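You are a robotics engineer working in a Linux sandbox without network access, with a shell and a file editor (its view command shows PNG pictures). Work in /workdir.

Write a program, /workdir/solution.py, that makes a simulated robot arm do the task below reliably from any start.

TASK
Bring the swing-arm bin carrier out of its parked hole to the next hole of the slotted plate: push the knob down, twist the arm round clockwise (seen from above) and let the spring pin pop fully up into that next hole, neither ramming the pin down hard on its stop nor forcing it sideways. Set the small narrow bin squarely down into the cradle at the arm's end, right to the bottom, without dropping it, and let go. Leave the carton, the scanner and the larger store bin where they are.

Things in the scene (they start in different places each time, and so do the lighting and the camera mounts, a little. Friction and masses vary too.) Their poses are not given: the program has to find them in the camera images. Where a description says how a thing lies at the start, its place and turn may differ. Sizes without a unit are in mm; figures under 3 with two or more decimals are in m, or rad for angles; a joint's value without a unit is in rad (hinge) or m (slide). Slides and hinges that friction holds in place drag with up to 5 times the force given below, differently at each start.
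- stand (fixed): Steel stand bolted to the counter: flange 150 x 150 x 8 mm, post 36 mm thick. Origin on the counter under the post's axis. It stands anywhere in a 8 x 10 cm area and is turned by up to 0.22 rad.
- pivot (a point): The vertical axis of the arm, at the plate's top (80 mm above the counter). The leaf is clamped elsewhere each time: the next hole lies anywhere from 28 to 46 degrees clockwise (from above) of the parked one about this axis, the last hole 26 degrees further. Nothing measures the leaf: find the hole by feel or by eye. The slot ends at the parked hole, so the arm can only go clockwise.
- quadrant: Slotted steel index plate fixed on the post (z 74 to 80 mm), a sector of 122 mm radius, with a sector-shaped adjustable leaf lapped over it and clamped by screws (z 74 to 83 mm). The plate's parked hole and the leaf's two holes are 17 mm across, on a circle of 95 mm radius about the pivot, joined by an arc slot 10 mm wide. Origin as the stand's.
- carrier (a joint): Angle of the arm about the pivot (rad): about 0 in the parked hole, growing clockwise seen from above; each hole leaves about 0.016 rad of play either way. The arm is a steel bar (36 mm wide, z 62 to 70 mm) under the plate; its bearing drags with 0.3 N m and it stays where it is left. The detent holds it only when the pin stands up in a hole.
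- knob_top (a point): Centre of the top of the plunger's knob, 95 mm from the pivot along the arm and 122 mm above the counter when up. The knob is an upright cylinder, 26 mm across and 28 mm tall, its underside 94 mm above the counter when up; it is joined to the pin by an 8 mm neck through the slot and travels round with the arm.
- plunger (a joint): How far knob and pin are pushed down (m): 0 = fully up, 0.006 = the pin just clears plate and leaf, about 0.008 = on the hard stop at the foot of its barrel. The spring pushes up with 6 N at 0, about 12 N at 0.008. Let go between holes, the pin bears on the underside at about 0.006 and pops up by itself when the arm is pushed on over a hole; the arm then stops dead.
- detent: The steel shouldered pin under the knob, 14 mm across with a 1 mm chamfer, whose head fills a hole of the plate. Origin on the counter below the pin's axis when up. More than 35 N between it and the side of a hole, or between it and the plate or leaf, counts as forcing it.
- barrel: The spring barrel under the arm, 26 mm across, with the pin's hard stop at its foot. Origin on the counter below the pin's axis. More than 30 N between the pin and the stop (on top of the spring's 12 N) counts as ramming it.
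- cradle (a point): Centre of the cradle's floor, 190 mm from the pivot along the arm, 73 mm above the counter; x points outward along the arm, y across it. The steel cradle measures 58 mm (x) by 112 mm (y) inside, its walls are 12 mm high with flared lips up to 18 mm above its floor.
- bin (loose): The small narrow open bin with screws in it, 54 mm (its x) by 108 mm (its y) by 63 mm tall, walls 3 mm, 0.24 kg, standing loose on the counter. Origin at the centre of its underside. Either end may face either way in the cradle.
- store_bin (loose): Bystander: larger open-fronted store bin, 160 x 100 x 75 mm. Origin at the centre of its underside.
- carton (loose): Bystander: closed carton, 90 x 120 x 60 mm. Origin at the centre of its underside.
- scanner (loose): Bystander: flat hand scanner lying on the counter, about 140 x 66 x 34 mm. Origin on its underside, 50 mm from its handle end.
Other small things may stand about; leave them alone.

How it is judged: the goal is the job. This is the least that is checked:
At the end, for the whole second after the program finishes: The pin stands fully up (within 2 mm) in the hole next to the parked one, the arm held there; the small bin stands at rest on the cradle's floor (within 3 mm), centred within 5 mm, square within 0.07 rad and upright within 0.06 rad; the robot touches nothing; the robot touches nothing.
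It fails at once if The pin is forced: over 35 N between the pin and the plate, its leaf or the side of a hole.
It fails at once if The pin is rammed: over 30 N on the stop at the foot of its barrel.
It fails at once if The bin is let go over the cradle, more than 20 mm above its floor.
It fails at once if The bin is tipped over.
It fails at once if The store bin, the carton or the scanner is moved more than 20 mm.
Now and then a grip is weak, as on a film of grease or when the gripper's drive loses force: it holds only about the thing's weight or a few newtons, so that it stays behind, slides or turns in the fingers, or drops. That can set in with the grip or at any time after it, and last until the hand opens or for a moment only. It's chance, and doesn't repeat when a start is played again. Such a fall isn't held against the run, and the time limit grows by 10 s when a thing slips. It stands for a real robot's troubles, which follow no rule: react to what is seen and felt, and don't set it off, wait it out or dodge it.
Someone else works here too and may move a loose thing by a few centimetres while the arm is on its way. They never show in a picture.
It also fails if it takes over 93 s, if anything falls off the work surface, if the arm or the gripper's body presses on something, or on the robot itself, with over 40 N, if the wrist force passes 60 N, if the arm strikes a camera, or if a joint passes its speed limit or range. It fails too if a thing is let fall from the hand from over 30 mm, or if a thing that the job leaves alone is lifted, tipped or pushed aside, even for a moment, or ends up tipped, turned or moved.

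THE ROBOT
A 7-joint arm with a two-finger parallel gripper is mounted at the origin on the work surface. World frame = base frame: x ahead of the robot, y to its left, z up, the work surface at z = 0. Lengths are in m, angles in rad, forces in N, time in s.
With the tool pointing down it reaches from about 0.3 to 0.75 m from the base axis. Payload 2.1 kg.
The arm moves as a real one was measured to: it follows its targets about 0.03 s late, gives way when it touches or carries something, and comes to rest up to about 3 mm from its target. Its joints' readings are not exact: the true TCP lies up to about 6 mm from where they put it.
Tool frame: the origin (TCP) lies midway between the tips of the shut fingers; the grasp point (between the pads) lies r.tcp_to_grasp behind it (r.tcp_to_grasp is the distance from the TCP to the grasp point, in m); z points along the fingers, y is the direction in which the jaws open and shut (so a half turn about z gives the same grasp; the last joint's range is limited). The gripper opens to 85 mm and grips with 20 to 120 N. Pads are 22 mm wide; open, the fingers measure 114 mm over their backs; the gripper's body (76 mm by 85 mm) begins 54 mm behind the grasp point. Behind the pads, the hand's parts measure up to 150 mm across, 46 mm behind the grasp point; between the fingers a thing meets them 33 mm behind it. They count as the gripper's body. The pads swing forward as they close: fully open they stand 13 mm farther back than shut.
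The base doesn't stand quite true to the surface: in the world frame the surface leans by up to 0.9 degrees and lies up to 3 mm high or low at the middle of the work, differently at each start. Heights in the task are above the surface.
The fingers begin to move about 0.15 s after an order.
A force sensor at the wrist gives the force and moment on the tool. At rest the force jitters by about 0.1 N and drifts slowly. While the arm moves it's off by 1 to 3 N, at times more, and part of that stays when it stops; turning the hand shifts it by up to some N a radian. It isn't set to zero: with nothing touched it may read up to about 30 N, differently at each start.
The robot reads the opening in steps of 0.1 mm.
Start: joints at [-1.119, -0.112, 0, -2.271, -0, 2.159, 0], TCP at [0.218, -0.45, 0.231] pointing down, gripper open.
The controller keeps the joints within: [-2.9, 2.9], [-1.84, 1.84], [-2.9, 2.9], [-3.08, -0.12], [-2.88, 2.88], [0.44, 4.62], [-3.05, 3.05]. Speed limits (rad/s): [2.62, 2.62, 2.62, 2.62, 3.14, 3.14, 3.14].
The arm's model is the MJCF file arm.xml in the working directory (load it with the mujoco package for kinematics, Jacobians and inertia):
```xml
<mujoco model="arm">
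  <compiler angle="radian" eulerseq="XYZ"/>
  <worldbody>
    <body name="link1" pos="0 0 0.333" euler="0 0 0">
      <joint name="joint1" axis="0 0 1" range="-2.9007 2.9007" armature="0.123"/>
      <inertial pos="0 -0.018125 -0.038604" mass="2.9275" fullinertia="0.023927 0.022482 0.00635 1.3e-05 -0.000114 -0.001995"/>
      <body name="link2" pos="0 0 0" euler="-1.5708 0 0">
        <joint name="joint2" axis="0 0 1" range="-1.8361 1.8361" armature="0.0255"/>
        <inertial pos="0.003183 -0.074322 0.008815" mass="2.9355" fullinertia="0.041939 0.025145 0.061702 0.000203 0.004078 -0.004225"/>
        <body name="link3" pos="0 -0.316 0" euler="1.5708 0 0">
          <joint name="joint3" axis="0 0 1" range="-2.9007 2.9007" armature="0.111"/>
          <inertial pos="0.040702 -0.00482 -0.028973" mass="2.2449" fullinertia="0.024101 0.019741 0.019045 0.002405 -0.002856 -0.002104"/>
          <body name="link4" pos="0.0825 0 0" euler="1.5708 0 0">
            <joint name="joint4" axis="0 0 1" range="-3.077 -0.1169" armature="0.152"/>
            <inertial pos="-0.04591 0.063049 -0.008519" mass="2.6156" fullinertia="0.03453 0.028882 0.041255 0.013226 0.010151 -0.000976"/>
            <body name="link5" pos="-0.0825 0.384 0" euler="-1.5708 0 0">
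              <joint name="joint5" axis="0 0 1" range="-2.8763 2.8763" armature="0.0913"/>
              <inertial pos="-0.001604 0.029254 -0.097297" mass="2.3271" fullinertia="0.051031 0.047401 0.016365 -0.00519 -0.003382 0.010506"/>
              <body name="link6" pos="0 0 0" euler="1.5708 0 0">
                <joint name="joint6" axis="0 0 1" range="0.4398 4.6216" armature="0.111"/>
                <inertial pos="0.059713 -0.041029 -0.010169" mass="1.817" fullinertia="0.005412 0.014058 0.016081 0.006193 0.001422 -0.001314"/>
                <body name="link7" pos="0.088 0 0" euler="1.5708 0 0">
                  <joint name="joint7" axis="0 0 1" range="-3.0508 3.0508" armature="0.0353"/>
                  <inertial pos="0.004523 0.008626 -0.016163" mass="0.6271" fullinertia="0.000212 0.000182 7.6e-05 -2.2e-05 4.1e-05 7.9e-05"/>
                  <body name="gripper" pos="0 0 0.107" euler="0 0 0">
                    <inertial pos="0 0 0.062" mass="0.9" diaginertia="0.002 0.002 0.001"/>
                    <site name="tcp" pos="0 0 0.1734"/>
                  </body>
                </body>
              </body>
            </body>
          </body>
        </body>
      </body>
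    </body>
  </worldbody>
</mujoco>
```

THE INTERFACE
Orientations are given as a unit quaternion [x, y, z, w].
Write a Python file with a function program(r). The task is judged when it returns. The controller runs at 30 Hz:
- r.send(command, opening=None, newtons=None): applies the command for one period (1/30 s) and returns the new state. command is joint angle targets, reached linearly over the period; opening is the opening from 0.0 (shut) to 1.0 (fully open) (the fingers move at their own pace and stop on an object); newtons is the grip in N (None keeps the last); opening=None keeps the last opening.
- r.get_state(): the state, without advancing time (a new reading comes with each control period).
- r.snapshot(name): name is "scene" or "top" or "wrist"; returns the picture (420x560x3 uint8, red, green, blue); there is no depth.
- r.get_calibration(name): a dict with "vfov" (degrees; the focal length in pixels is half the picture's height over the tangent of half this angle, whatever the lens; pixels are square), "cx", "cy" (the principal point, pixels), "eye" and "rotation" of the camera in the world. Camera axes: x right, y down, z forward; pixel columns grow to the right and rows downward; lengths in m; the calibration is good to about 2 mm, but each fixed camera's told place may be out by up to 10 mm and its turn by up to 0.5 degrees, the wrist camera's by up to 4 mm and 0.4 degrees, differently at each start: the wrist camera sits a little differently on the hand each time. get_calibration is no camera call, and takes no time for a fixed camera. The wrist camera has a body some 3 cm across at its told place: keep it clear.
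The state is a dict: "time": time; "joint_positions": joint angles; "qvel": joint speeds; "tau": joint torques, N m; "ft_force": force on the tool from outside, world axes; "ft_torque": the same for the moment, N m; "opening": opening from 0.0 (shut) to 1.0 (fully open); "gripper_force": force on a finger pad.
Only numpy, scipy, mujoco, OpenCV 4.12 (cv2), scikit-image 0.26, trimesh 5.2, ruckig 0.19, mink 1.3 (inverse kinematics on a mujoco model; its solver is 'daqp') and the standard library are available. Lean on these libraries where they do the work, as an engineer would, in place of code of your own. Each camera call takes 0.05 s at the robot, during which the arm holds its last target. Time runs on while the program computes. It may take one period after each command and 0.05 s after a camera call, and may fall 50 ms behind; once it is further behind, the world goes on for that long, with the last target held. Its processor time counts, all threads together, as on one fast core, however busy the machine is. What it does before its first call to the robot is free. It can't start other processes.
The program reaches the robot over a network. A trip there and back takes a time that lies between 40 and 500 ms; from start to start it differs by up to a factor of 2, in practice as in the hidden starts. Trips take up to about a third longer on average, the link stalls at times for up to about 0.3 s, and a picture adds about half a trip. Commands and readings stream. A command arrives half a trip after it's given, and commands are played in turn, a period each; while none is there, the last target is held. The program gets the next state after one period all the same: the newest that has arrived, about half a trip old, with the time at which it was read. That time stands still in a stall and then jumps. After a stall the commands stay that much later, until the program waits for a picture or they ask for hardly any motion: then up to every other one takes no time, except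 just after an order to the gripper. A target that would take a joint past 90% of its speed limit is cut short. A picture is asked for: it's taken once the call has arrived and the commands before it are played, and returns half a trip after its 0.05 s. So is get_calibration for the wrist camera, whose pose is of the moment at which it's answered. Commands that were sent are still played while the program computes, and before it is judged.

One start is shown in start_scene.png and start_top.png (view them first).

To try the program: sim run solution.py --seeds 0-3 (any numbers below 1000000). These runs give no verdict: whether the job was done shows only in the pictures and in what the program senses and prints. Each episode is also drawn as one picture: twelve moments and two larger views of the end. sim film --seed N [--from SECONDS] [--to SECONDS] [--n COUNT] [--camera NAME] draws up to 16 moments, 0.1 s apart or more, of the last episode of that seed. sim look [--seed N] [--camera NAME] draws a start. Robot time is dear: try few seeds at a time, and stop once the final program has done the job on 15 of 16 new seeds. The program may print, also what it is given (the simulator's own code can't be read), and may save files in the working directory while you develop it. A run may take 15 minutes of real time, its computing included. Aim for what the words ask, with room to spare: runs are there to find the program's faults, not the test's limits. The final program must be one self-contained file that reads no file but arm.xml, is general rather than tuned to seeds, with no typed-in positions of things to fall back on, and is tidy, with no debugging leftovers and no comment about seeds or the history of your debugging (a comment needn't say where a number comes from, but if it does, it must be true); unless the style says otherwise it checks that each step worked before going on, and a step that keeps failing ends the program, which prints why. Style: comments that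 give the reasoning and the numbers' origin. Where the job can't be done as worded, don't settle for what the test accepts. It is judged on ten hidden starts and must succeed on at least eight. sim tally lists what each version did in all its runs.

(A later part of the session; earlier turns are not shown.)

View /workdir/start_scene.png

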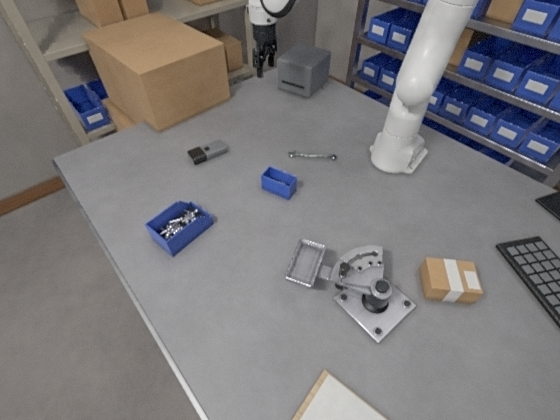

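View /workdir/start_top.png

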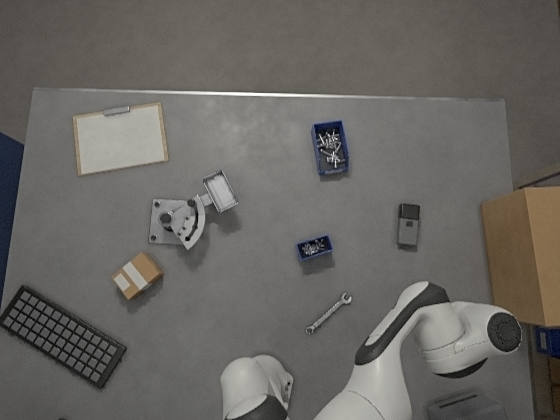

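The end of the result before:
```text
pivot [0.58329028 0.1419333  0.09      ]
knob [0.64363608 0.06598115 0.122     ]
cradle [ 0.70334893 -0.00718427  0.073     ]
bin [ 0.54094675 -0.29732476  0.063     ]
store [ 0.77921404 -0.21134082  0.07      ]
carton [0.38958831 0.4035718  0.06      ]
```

```bash
cd /workdir && cat > dev/lib0.py <<'E'
import numpy as np, pickle, cv2, mujoco
from scipy.spatial.transform import Rotation as Ro
m=mujoco.MjModel.from_xml_path('arm.xml'); d=mujoco.MjData(m)
def fk(q):
    d.qpos[:]=q; mujoco.mj_kinematics(m,d); return d.site_xpos[0].copy(), d.site_xmat[0].reshape(3,3).copy()
def down(yaw,tilt=0):
    c,s=np.cos(yaw),np.sin(yaw)
    return np.array([[c,s,0],[s,-c,0],[0,0,-1.]])@Ro.from_rotvec([0,tilt,0]).as_matrix()
def ik(p,R,q):
    q=np.array(q,float);J=np.zeros((6,7))
    for i in range(50):
        pp,RR=fk(q); mujoco.mj_comPos(m,d); mujoco.mj_jacSite(m,d,J[:3],J[3:],0)
        e=np.r_[p-pp,Ro.from_matrix(R@RR.T).as_rotvec()]
        if np.abs(e).max()<1e-6:break
        Jr=J[:,[0,1,3,4,5,6]]
        dq=np.linalg.solve(Jr.T@Jr+1e-5*np.eye(6),Jr.T@e); dq*=min(1,.3/np.abs(dq).max())
        q[[0,1,3,4,5,6]]+=dq
    return q
class A:
    def __init__(s,r):
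        s.r=r;s.st=r.get_state();s.q=s.st['joint_positions'].copy();s.q[2]=0;s.log=[];s.shots=[];s.p,s.R=fk(s.q);s.tag=''
    def send(s,q,**k):
        s.q=q;s.st=s.r.send(q,**k);s.log.append((s.tag,q.copy(),s.st))
    def hold(s,t,**k):
        for i in range(int(t*30)):s.send(s.q,**k)
    def jmove(s,p,R,T=None):
        q0=s.q.copy();q1=ik(np.array(p),R,q0);T=T or max(.7,np.abs(q1-q0).max()/1.0*1.875/1.4);n=int(T*30)
        for i in range(1,n+1):
            t=i/n;s.send(q0+(q1-q0)*t**3*(10-15*t+6*t*t))
        s.p,s.R=np.array(p),R
    def line(s,p,T,lin=False):
        p0=s.p.copy();p=np.array(p);n=int(T*30)
        for i in range(1,n+1):
            t=i/n;s.send(ik(p0+(p-p0)*(t if lin else t**3*(10-15*t+6*t*t)),s.R,s.q))
        s.p=p
    def shot(s,n='wrist'):
        t0=s.r.get_state()['time'];im=s.r.snapshot(n);c=s.r.get_calibration(n);st=s.r.get_state()
        s.shots.append(dict(name=n,im=im,cal=c,st=st,q=s.q.copy(),t0=t0));return s.shots[-1]
    def save(s,f):
        pickle.dump(dict(log=s.log,shots=s.shots),open(f,'wb'))
E
cat > dev/probe1.py <<'E'
exec(open('/workdir/dev/lib0.py').read()) if False else None
E
cat > dev/body1.py <<'E'
def program(r):
    a=A(r);a.shot('top');a.shot('scene');a.shot()
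    def view(c,h,yaw,tilt=0):
        R=down(yaw,tilt); off=np.array([-.0853,.0066,-.1427]); ax=R@np.array([.3275,0,.9448])
        eye=np.array(c)-ax*h; a.jmove(eye-R@off,R); a.hold(.5); a.shot()
    a.jmove([.45,-.25,.25],down(-.5))
    view([.54,-.297,.03],.3,-.5)
    view([.54,-.297,.03],.3,1.0)
    c=[.62,.06,.08]
    view(c,.4,0)
    view(c,.27,-.9)
    view(c,.27,-.9,-.33)
    a.hold(1,opening=0);a.shot();a.hold(1,opening=1)
    view(c,.27,.7)
    view(c,.27,2.24)
    view(c,.27,-2.4)
    a.shot('top');a.shot('scene')
    a.save('dev/p1.pkl')
E
cat dev/lib0.py dev/body1.py > dev/probe1.py; sim run dev/probe1.py --seeds 1
cat > dev/dump.py <<'E'
import pickle,sys,cv2,numpy as np
exec(open('dev/lib0.py').read())
D=pickle.load(open(sys.argv[1],'rb'))
for i,s in enumerate(D['shots']):
    cv2.imwrite(f'dev/s{i}.png',cv2.resize(s['im'][...,::-1],None,fx=2,fy=2,interpolation=cv2.INTER_CUBIC))
    p,R=fk(s['st']['joint_positions']);c=s['cal']
    print(i,s['name'],round(s['t0'],2),round(s['st']['time'],2),(p-fk(s['q'])[0]).round(4),(R.T@(c['eye']-p)).round(5),Ro.from_matrix(R.T@Ro.from_quat(c['rotation']).as_matrix()).as_rotvec().round(4),s['st']['ft_force'].round(1))
E
python dev/dump.py dev/p1.pkl
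```

```text
seed 1: ran (28.12 s)
  peaks (forces smoothed over 0.04 s; joint_speed as a share of its limit): {'wrist_N': 5.06, 'joint_speed': 0.59}
seed 1 drawn, picture: /workdir/pics/film_2_1.png
1 run
0 top 0.0 0.24 [-0.  0. -0.] [-0.34381 -0.24655 -1.09271] [0.2043 0.0415 0.4895] [  2.3 -14.5  -6.6]
1 scene 0.24 0.61 [ 0. -0.  0.] [-0.4957  -0.9941  -0.54446] [0.2043 0.9136 2.52  ] [  2.3 -14.5  -7. ]
2 wrist 0.61 1.2 [-0. -0.  0.] [-0.08534  0.0066  -0.14267] [-0.261   0.2628 -1.5553] [  2.1 -14.5  -6.7]
3 wrist 3.19 3.76 [-0.0008  0.0004 -0.0006] [-0.08534  0.0066  -0.14267] [-0.261   0.2628 -1.5553] [  3.  -13.6  -7. ]
4 wrist 6.29 6.91 [-0.0006  0.0005 -0.0006] [-0.08534  0.0066  -0.14267] [-0.261   0.2628 -1.5553] [  1.6 -11.6  -6.4]
5 wrist 9.56 10.13 [ 0.0002 -0.0003 -0.0013] [-0.08534  0.0066  -0.14267] [-0.261   0.2628 -1.5553] [  2.7 -12.7  -6.4]
6 wrist 11.79 12.35 [-0.0002  0.0002 -0.0007] [-0.08534  0.0066  -0.14267] [-0.261   0.2628 -1.5553] [  2.9 -14.6  -6.7]
7 wrist 13.57 14.12 [ 0.0004  0.0002 -0.0007] [-0.08534  0.0066  -0.14267] [-0.261   0.2628 -1.5553] [  3.2 -14.1  -7.2]
8 wrist 15.12 15.72 [ 0.0004  0.0002 -0.0007] [-0.08534  0.0066  -0.14267] [-0.261   0.2628 -1.5553] [  3.2 -14.2  -7.4]
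9 wrist 19.04 19.62 [-0.0003  0.0004 -0.0007] [-0.08534  0.0066  -0.14267] [-0.261   0.2628 -1.5553] [  2.8 -12.5  -6.8]
10 wrist 22.2 22.79 [-0.0013 -0.0002 -0.0003] [-0.08534  0.0066  -0.14267] [-0.261   0.2628 -1.5553] [  0.4 -11.9  -6.4]
11 wrist 25.46 26.02 [-0.0002 -0.0012 -0.0004] [-0.08534  0.0066  -0.14267] [-0.261   0.2628 -1.5553] [  0.1 -13.2  -6.7]
12 top 26.02 26.38 [-0.0002 -0.0012 -0.0004] [ 0.33185 -0.0917  -1.13322] [ 0.1505 -0.1642 -1.5231] [  0.3 -13.3  -6.6]
13 scene 26.38 26.72 [-0.0002 -0.0012 -0.0004] [-0.27283  0.3721  -0.58391] [0.6613 0.2407 0.6106] [  0.2 -13.1  -6.7]
```

View /workdir/dev/s5.png

View /workdir/dev/s6.png

View /workdir/dev/s8.png

View /workdir/dev/s9.png

View /workdir/dev/s10.png

View /workdir/dev/s11.png

View /workdir/dev/s3.png

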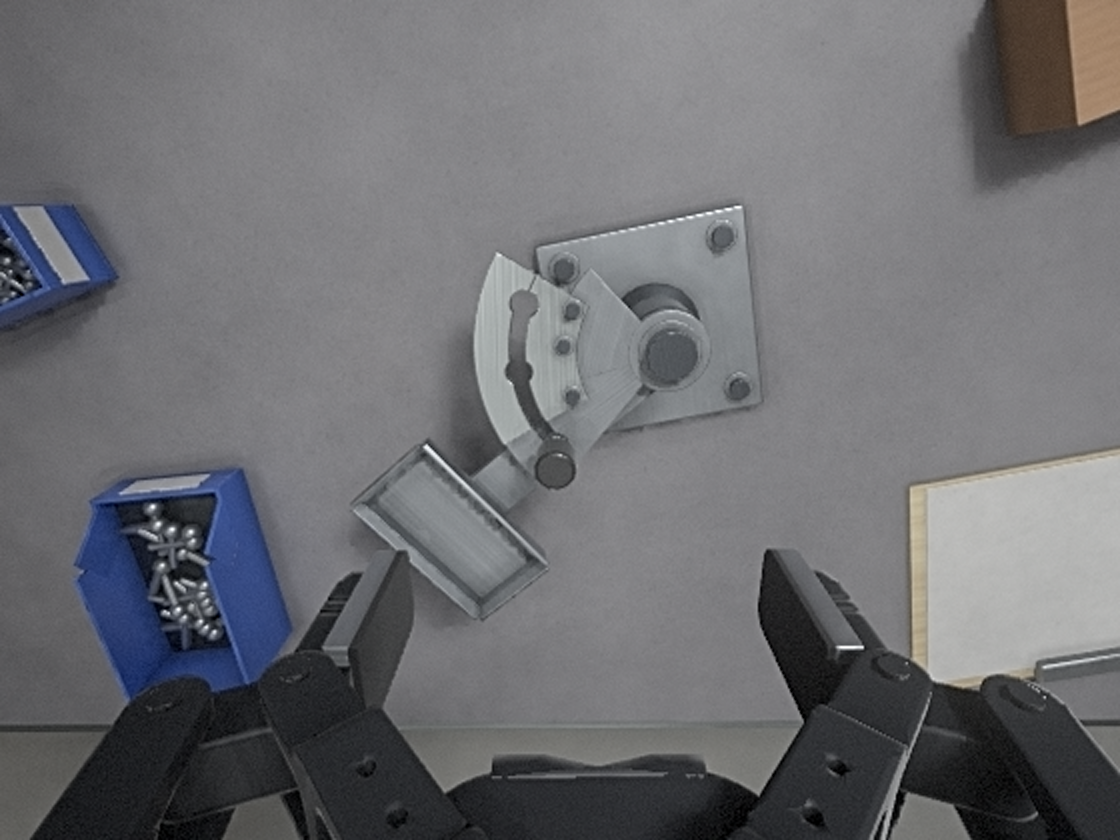

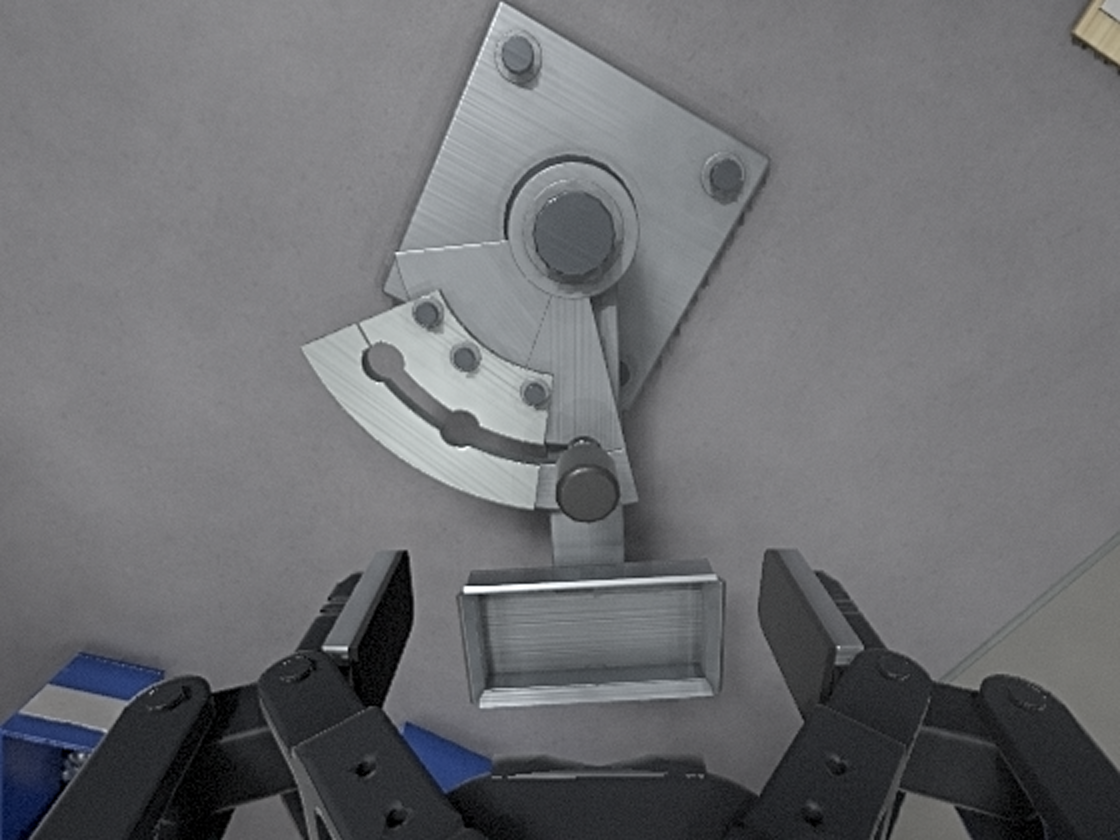

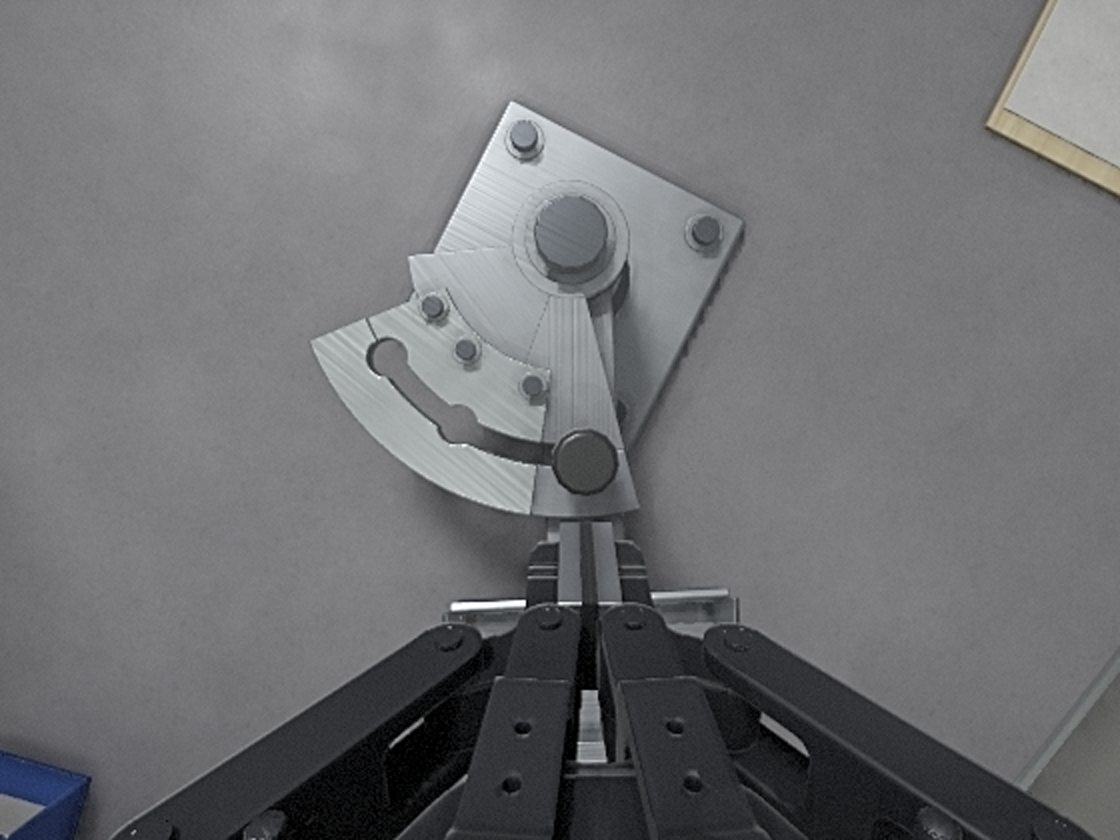

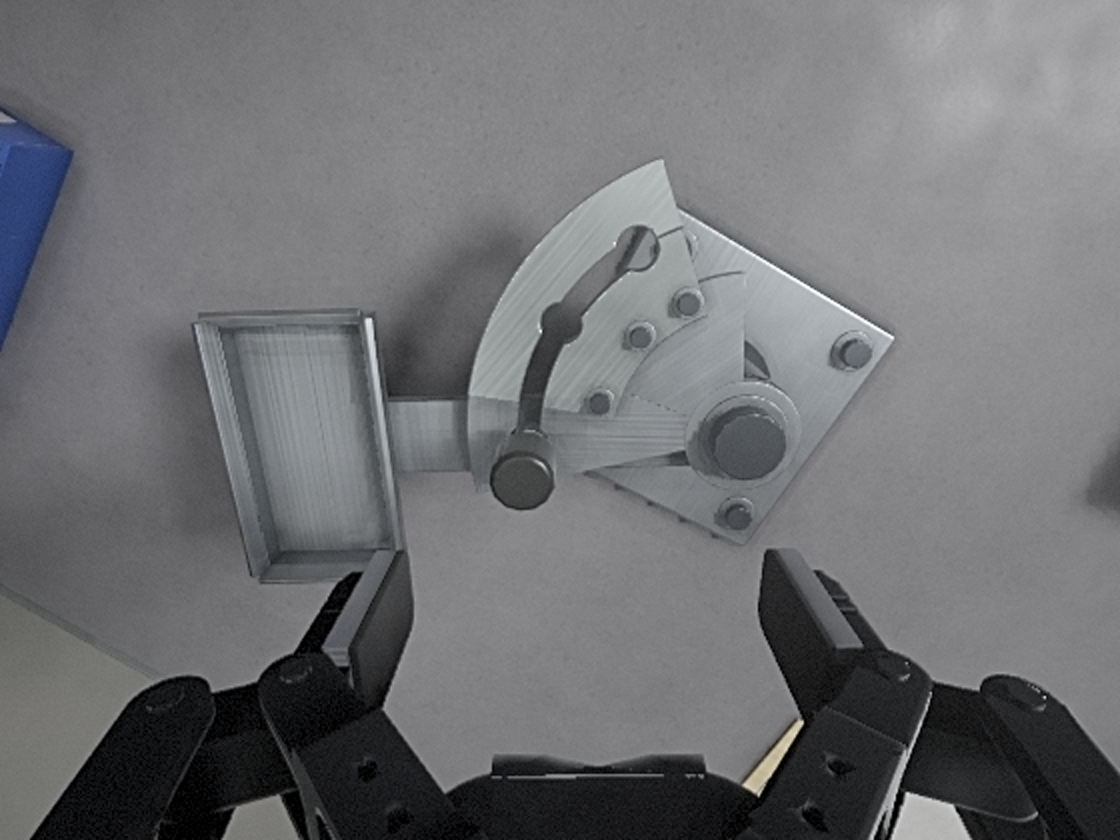

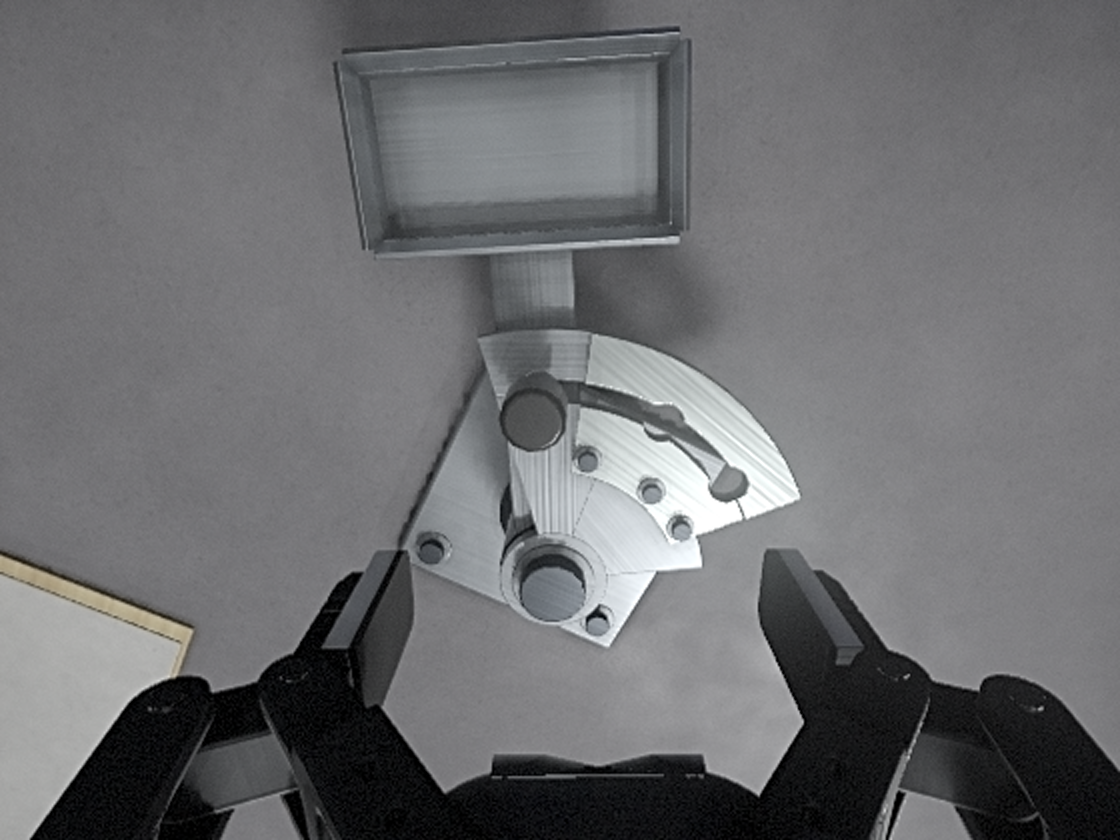

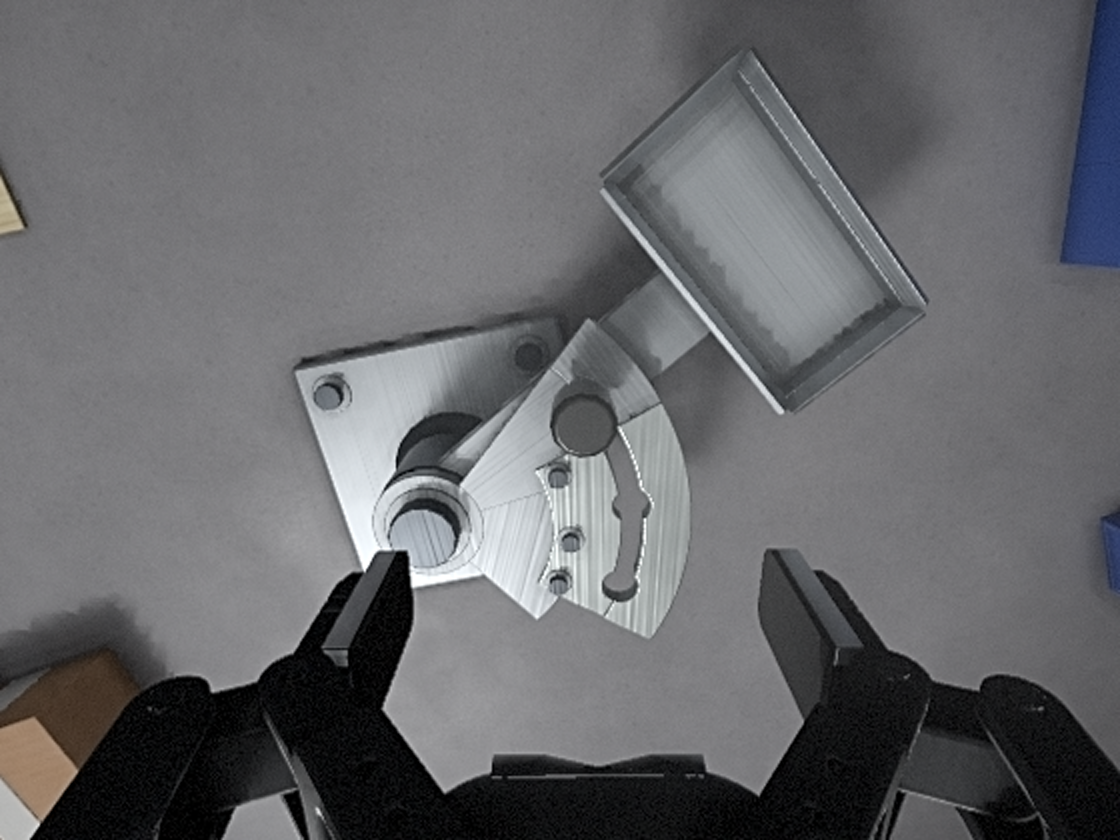

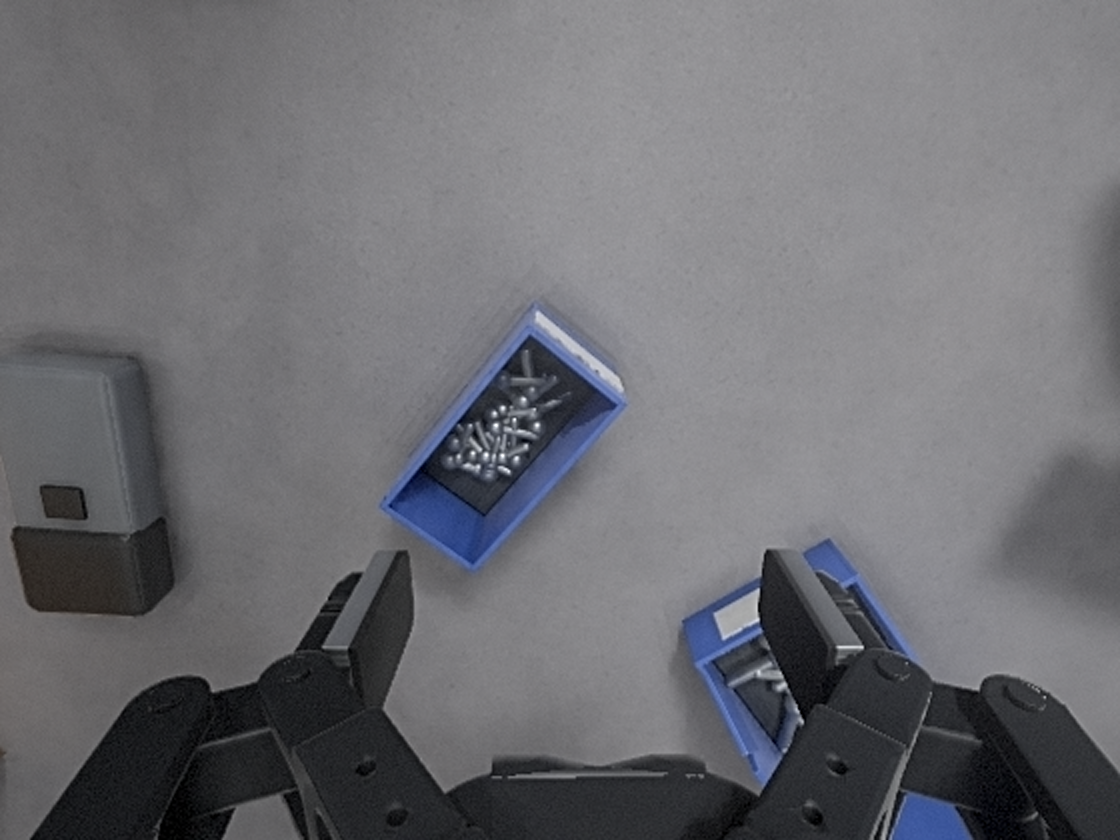

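```bash
cd /workdir && cat > dev/tri.py <<'E'
exec(open('dev/lib0.py').read())
from scipy.optimize import least_squares
D=pickle.load(open('dev/p1.pkl','rb'))['shots']
obs={5:dict(cap=(668,355),knob=(555,468),lc=(499,253),A=(743,206),B=(762,402),C=(537,246),h1=(518,371),h2=(524,302),s3=(571,311),s2=(563,346),s1=(572,396),bA=(721,237),bB=(738,387),pe=(592,269)),
6:dict(cap=(574,234),knob=(588,491),lc=(302,347),A=(502,3),B=(769,158),C=(385,291),h1=(459,428),h2=(383,360),s3=(428,314),s2=(465,358),s1=(535,393),bA=(517,53),bB=(725,178),pe=(396,253),ps=(638,502),ls=(535,509)),
8:dict(cap=(571,231),knob=(585,462),lc=(311,341),A=(512,101),B=(744,220),h1=(457,423),h2=(387,356),s3=(432,307),s2=(466,350),s1=(532,385),bA=(523,136),bB=(705,231),pe=(409,256),ps=(638,509),ls=(531,514)),
9:dict(cap=(750,444),knob=(522,480),lc=(662,159),A=(894,337),h1=(562,323),h2=(638,247),s3=(687,303),s2=(640,337),s1=(599,403),bA=(854,352),bB=(737,515),pe=(745,272),ls=(470,395)),
10:dict(cap=(552,588),knob=(532,419),lc=(800,496),A=(609,646),h1=(662,421),h2=(728,483),s3=(681,529),s2=(651,491),s1=(587,461),bA=(597,623),bB=(431,549),pe=(702,568),ps=(479,337),ls=(592,333)),
11:dict(cap=(422,535),knob=(583,424),lc=(650,638),B=(295,371),h1=(631,503),h2=(620,584),s3=(558,583),s2=(570,541),s1=(557,476),bB=(327,394),pe=(538,619),ps=(588,319),ls=(661,404))}
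names=sorted({k for o in obs.values() for k in o})
def res(x,usek):
    P=dict(zip(names,x[8:].reshape(-1,3)));out=[]
    for i,o in obs.items():
        c=D[i]['cal'];R=Ro.from_quat(c['rotation']).as_matrix();f=210/np.tan(np.radians(c['vfov']/2))
        e=c['eye']+R@x[:3];R=R@Ro.from_rotvec(x[3:6]).as_matrix()
        for k,uv in o.items():
            p=R.T@(P[k]-e);n=p[:2]/p[2];n=n*(1+usek*x[6]*n@n)
            out+=list(n*f+[c['cx'],c['cy']]-(np.array(uv)/2-.25))
    return np.r_[out,x[:3]/.004*.4,x[3:6]/.007*.4]
for uk in (0,1):
    s=least_squares(res,np.r_[np.zeros(8),np.tile([.6,.08,.08],len(names))],args=(uk,),x_scale=.001)
    print(np.sqrt(np.mean(s.fun**2)),s.x[:8].round(4))
P=dict(zip(names,s.x[8:].reshape(-1,3)));a0=np.arctan2(*(P['knob']-P['cap'])[1::-1]);print(P['cap'],a0)
for k,p in P.items():
    v=p-P['cap'];print(k,'r %.1f ang %.1f z %.1f'%(np.hypot(*v[:2])*1e3,np.degrees((a0-np.arctan2(v[1],v[0])+np.pi)%(2*np.pi)-np.pi),p[2]*1e3))
np.save('dev/x.npy',np.r_[s.x[:8],P['cap'],a0])
E
python dev/tri.py
```

```text
0.4407552638030355 [ 1.90000e-03 -1.10000e-03  2.30000e-03 -3.00000e-04  1.50000e-03
 -7.10000e-03 -6.16982e+01 -7.52746e+01]
0.43899723751778646 [ 1.80000e-03 -1.20000e-03  4.00000e-03 -6.00000e-04  1.70000e-03
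 -7.10000e-03 -1.62000e-02  3.72095e+01]
[0.57323662 0.12440329 0.08905831] -0.8329209655604
A r 102.6 ang 165.0 z 8.8
B r 101.0 ang -105.2 z 8.2
C r 103.3 ang 75.6 z 4.5
bA r 79.1 ang 164.7 z 14.9
bB r 77.6 ang -104.6 z 13.2
cap r 0.0 ang -47.7 z 89.1
h1 r 93.9 ang 34.4 z 82.6
h2 r 94.1 ang 60.5 z 82.1
knob r 94.0 ang 0.0 z 117.9
lc r 119.7 ang 71.4 z 84.4
ls r 119.9 ang 11.6 z 84.2
pe r 70.5 ang 87.1 z 82.1
ps r 120.3 ang -10.7 z 81.1
s1 r 65.8 ang 17.3 z 86.4
s2 r 65.8 ang 45.5 z 86.4
s3 r 65.9 ang 65.3 z 87.3
```

```bash
cd /workdir && for s in 2 3 4 5 6 7 8 9 10 11 12 13; do sim look --seed $s --camera top; done | awk '{print $2}' > dev/l.txt; python - <<'E'
import cv2,numpy as np
I=[cv2.imread(l.strip()) for l in open('dev/l.txt')]
cv2.imwrite('dev/m.png',np.vstack([np.hstack([i[60:] for i in I[k:k+3]]) for k in range(0,12,3)]))
E
```

View /workdir/dev/m.png

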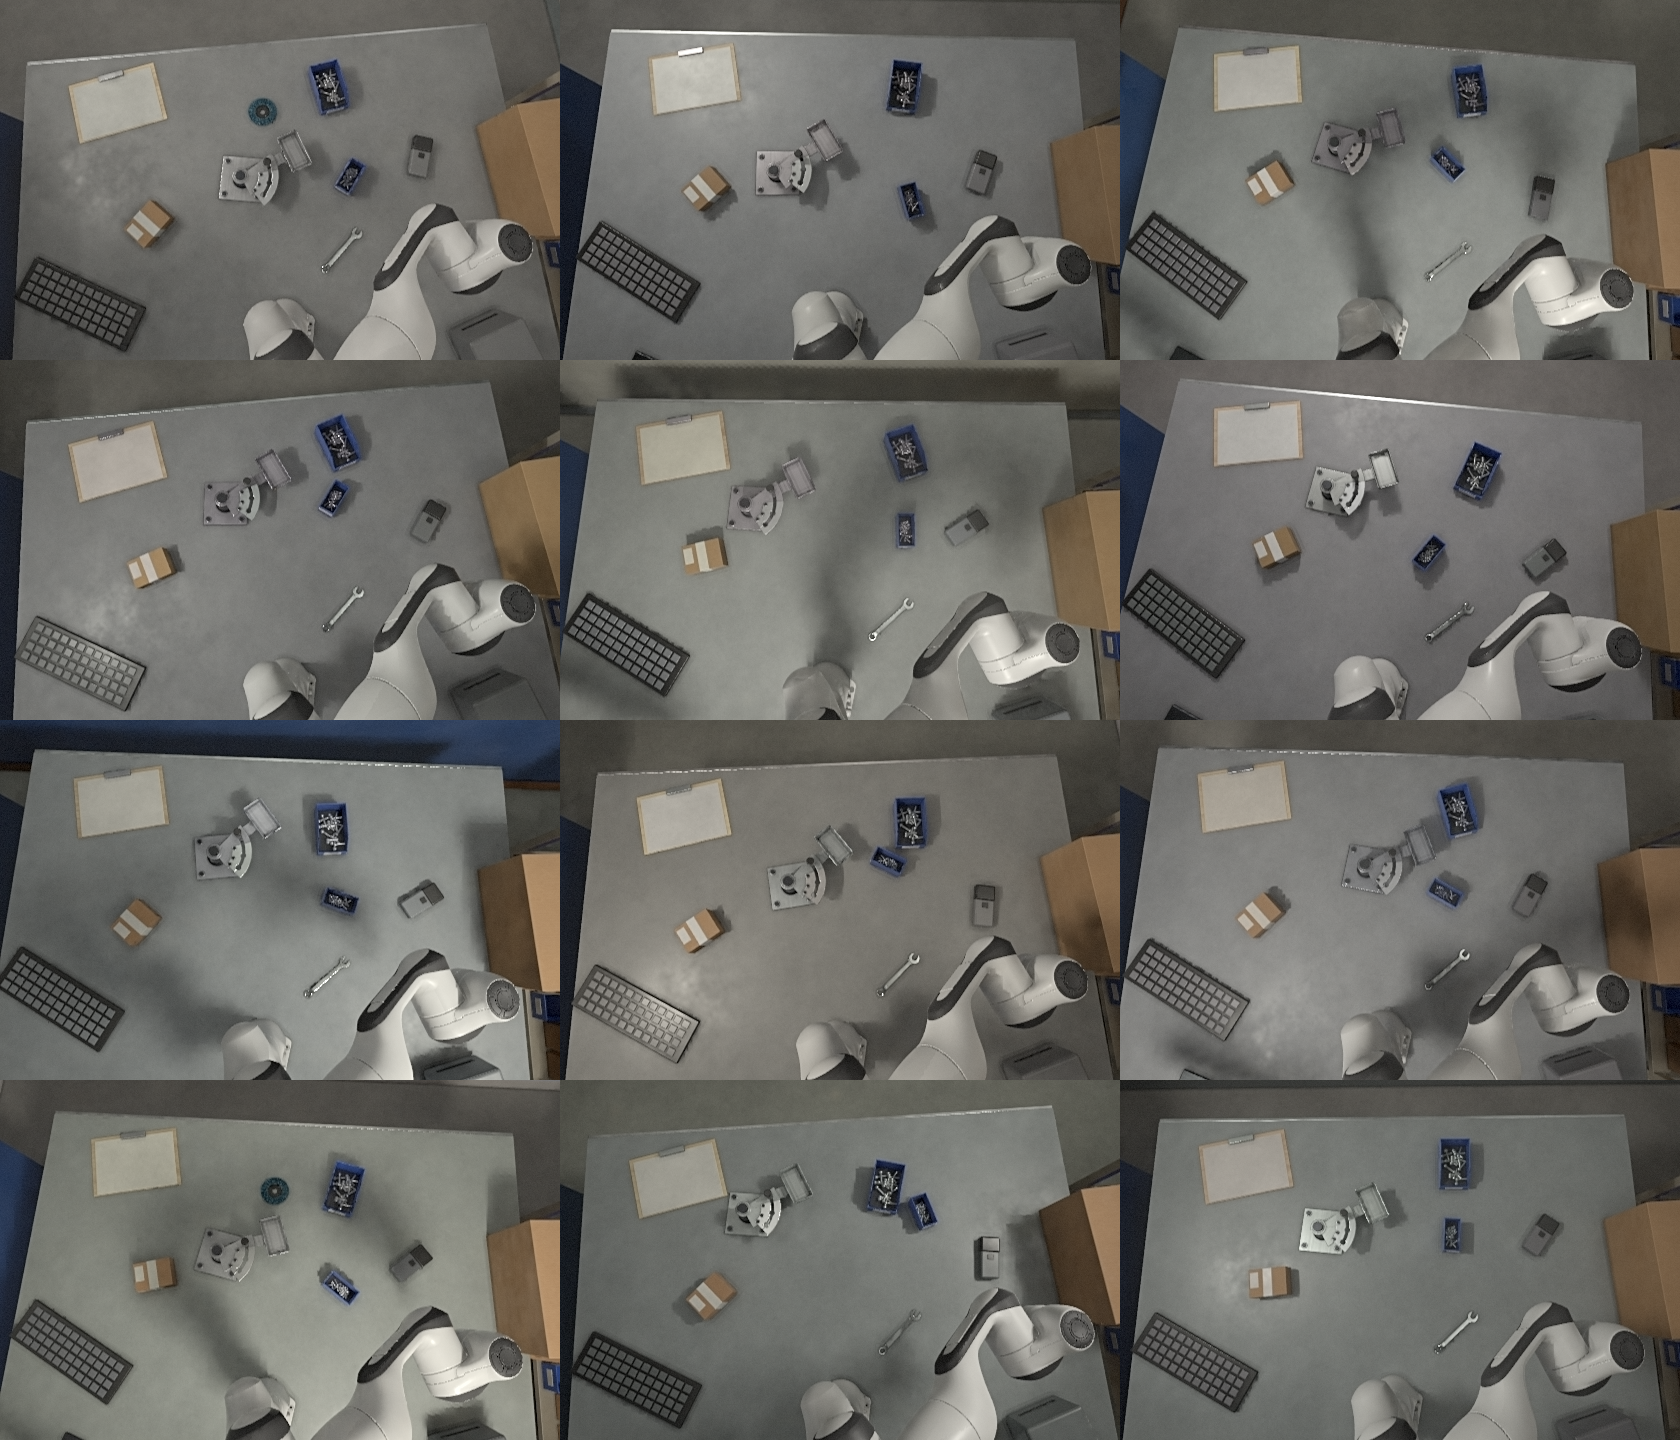

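```bash
cd /workdir && cat >> dev/tri.py <<'E'
def res2(x):
    P=dict(zip(names,x[8:].reshape(-1,3)))
    rr=lambda k:np.hypot(*(P[k]-P['cap'])[:2])
    return np.r_[res(x,1),[(rr(k)-v)*5e3 for k,v in dict(knob=.095,h1=.095,h2=.095).items()]]
s=least_squares(res2,s.x,x_scale=.001);print(np.sqrt(np.mean(s.fun**2)),s.x[:8].round(4));x=s.x
P=dict(zip(names,s.x[8:].reshape(-1,3)));a0=np.arctan2(*(P['knob']-P['cap'])[1::-1]);print(P['cap'],a0)
for k,p in P.items():
    v=p-P['cap'];print(k,'r %.1f ang %.1f z %.1f'%(np.hypot(*v[:2])*1e3,np.degrees((a0-np.arctan2(v[1],v[0])+np.pi)%(2*np.pi)-np.pi),(p[2]-P['h1'][2])*1e3+83))
def rect(i,z,x0,x1,y0,y1,k):
    c=D[i]['cal'];R=Ro.from_quat(c['rotation']).as_matrix();f=210/np.tan(np.radians(c['vfov']/2))
    e=c['eye']+R@x[:3];R=R@Ro.from_rotvec(x[3:6]).as_matrix()
    X,Y=np.meshgrid(np.arange(x0,x1,1/k),np.arange(y1,y0,-1/k))
    W=np.stack([X,Y,0*X+z-83],-1)/1e3@Ro.from_rotvec([0,0,a0]).as_matrix().T+[*P['cap'][:2],P['h1'][2]]
    p=(W-e)@R;n=p[...,:2]/p[...,2:];n=n*(1+x[6]*(n*n).sum(-1,keepdims=True));uv=(n*f+[c['cx'],c['cy']]).astype('f4')
    im=cv2.remap(D[i]['im'][...,::-1],uv[...,0],uv[...,1],cv2.INTER_CUBIC)
    for gx in range(x0,x1,10):
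        for gy in range(y0,y1,10):cv2.circle(im,(int((gx-x0)*k),int((y1-gy)*k)),1,(0,0,255) if gx%50 or gy%50 else (0,255,0),-1)
    return im
cv2.imwrite('dev/r1.png',np.hstack([rect(i,83,-40,130,-130,40,5) for i in (8,9)]))
cv2.imwrite('dev/r2.png',np.hstack([rect(i,91,140,240,-80,80,4) for i in (6,9,10,11)]))
E
python dev/tri.py | tail -19
```

View /workdir/dev/r1.png

View /workdir/dev/r2.png

```text
s3 r 65.9 ang 65.3 z 87.3
0.4385176547957989 [ 0.0018 -0.001   0.001  -0.0001  0.0019 -0.007  -0.004  -0.0745]
[0.5727371  0.12510659 0.08910664] -0.8331989342667558
A r 102.7 ang 164.9 z 9.2
B r 101.7 ang -105.1 z 8.0
C r 104.1 ang 75.5 z 4.7
bA r 79.3 ang 164.6 z 15.1
bB r 78.2 ang -104.4 z 13.0
cap r 0.0 ang -47.7 z 89.4
h1 r 95.0 ang 34.4 z 83.0
h2 r 95.0 ang 60.5 z 82.6
knob r 95.0 ang 0.0 z 118.7
lc r 120.8 ang 71.3 z 84.9
ls r 121.2 ang 11.6 z 84.7
pe r 71.1 ang 86.9 z 82.6
ps r 121.6 ang -10.7 z 81.6
s1 r 66.5 ang 17.3 z 86.9
s2 r 66.6 ang 45.5 z 87.0
s3 r 66.6 ang 65.3 z 87.9
```

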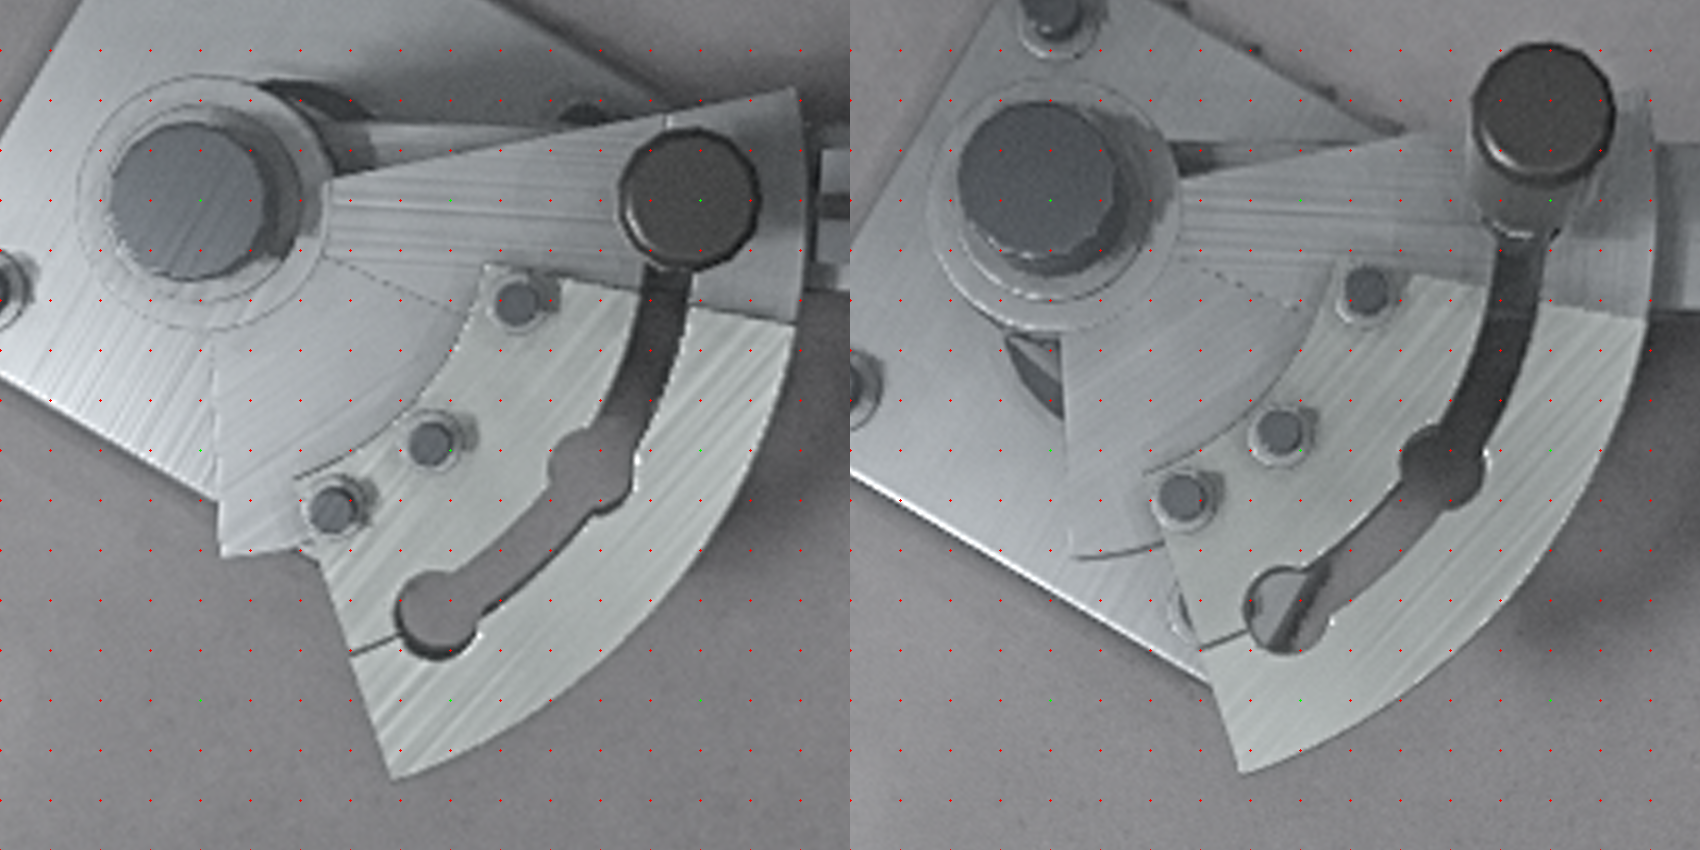

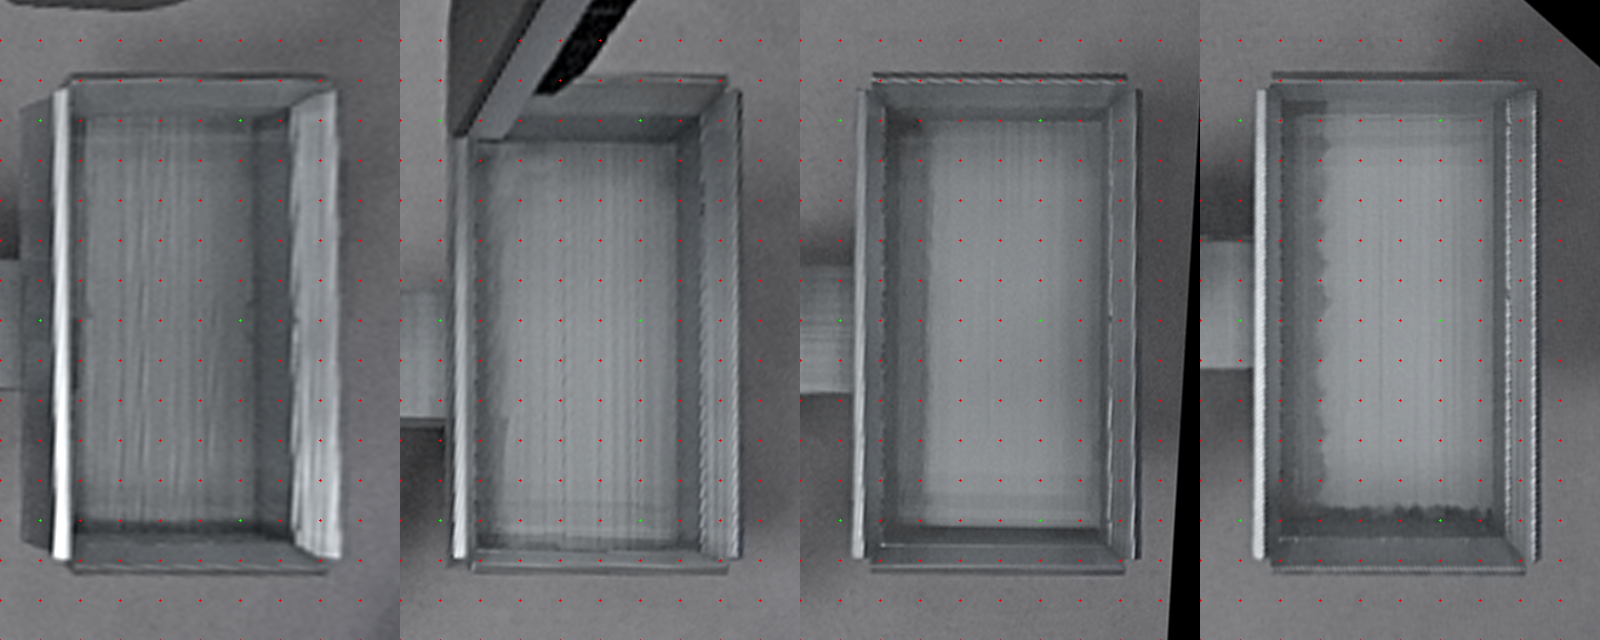

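```bash
cd /workdir && cat > dev/fing.py <<'E'
exec(open('dev/lib0.py').read())
D=pickle.load(open('dev/p1.pkl','rb'))['shots']
im=np.median([D[i]['im'] for i in (2,3,4,5,6,7,9,10,11)],0)
g=(255*(im/255)**.6).astype('u1')[...,::-1]
def z(g,x0):
    o=cv2.resize(g[265:400,x0:x0+110],None,fx=7,fy=7,interpolation=cv2.INTER_CUBIC)
    return o
cv2.imwrite('dev/f.png',np.hstack([z(g,150),z(g,335)]))
E
python dev/fing.py
```

View /workdir/dev/f.png

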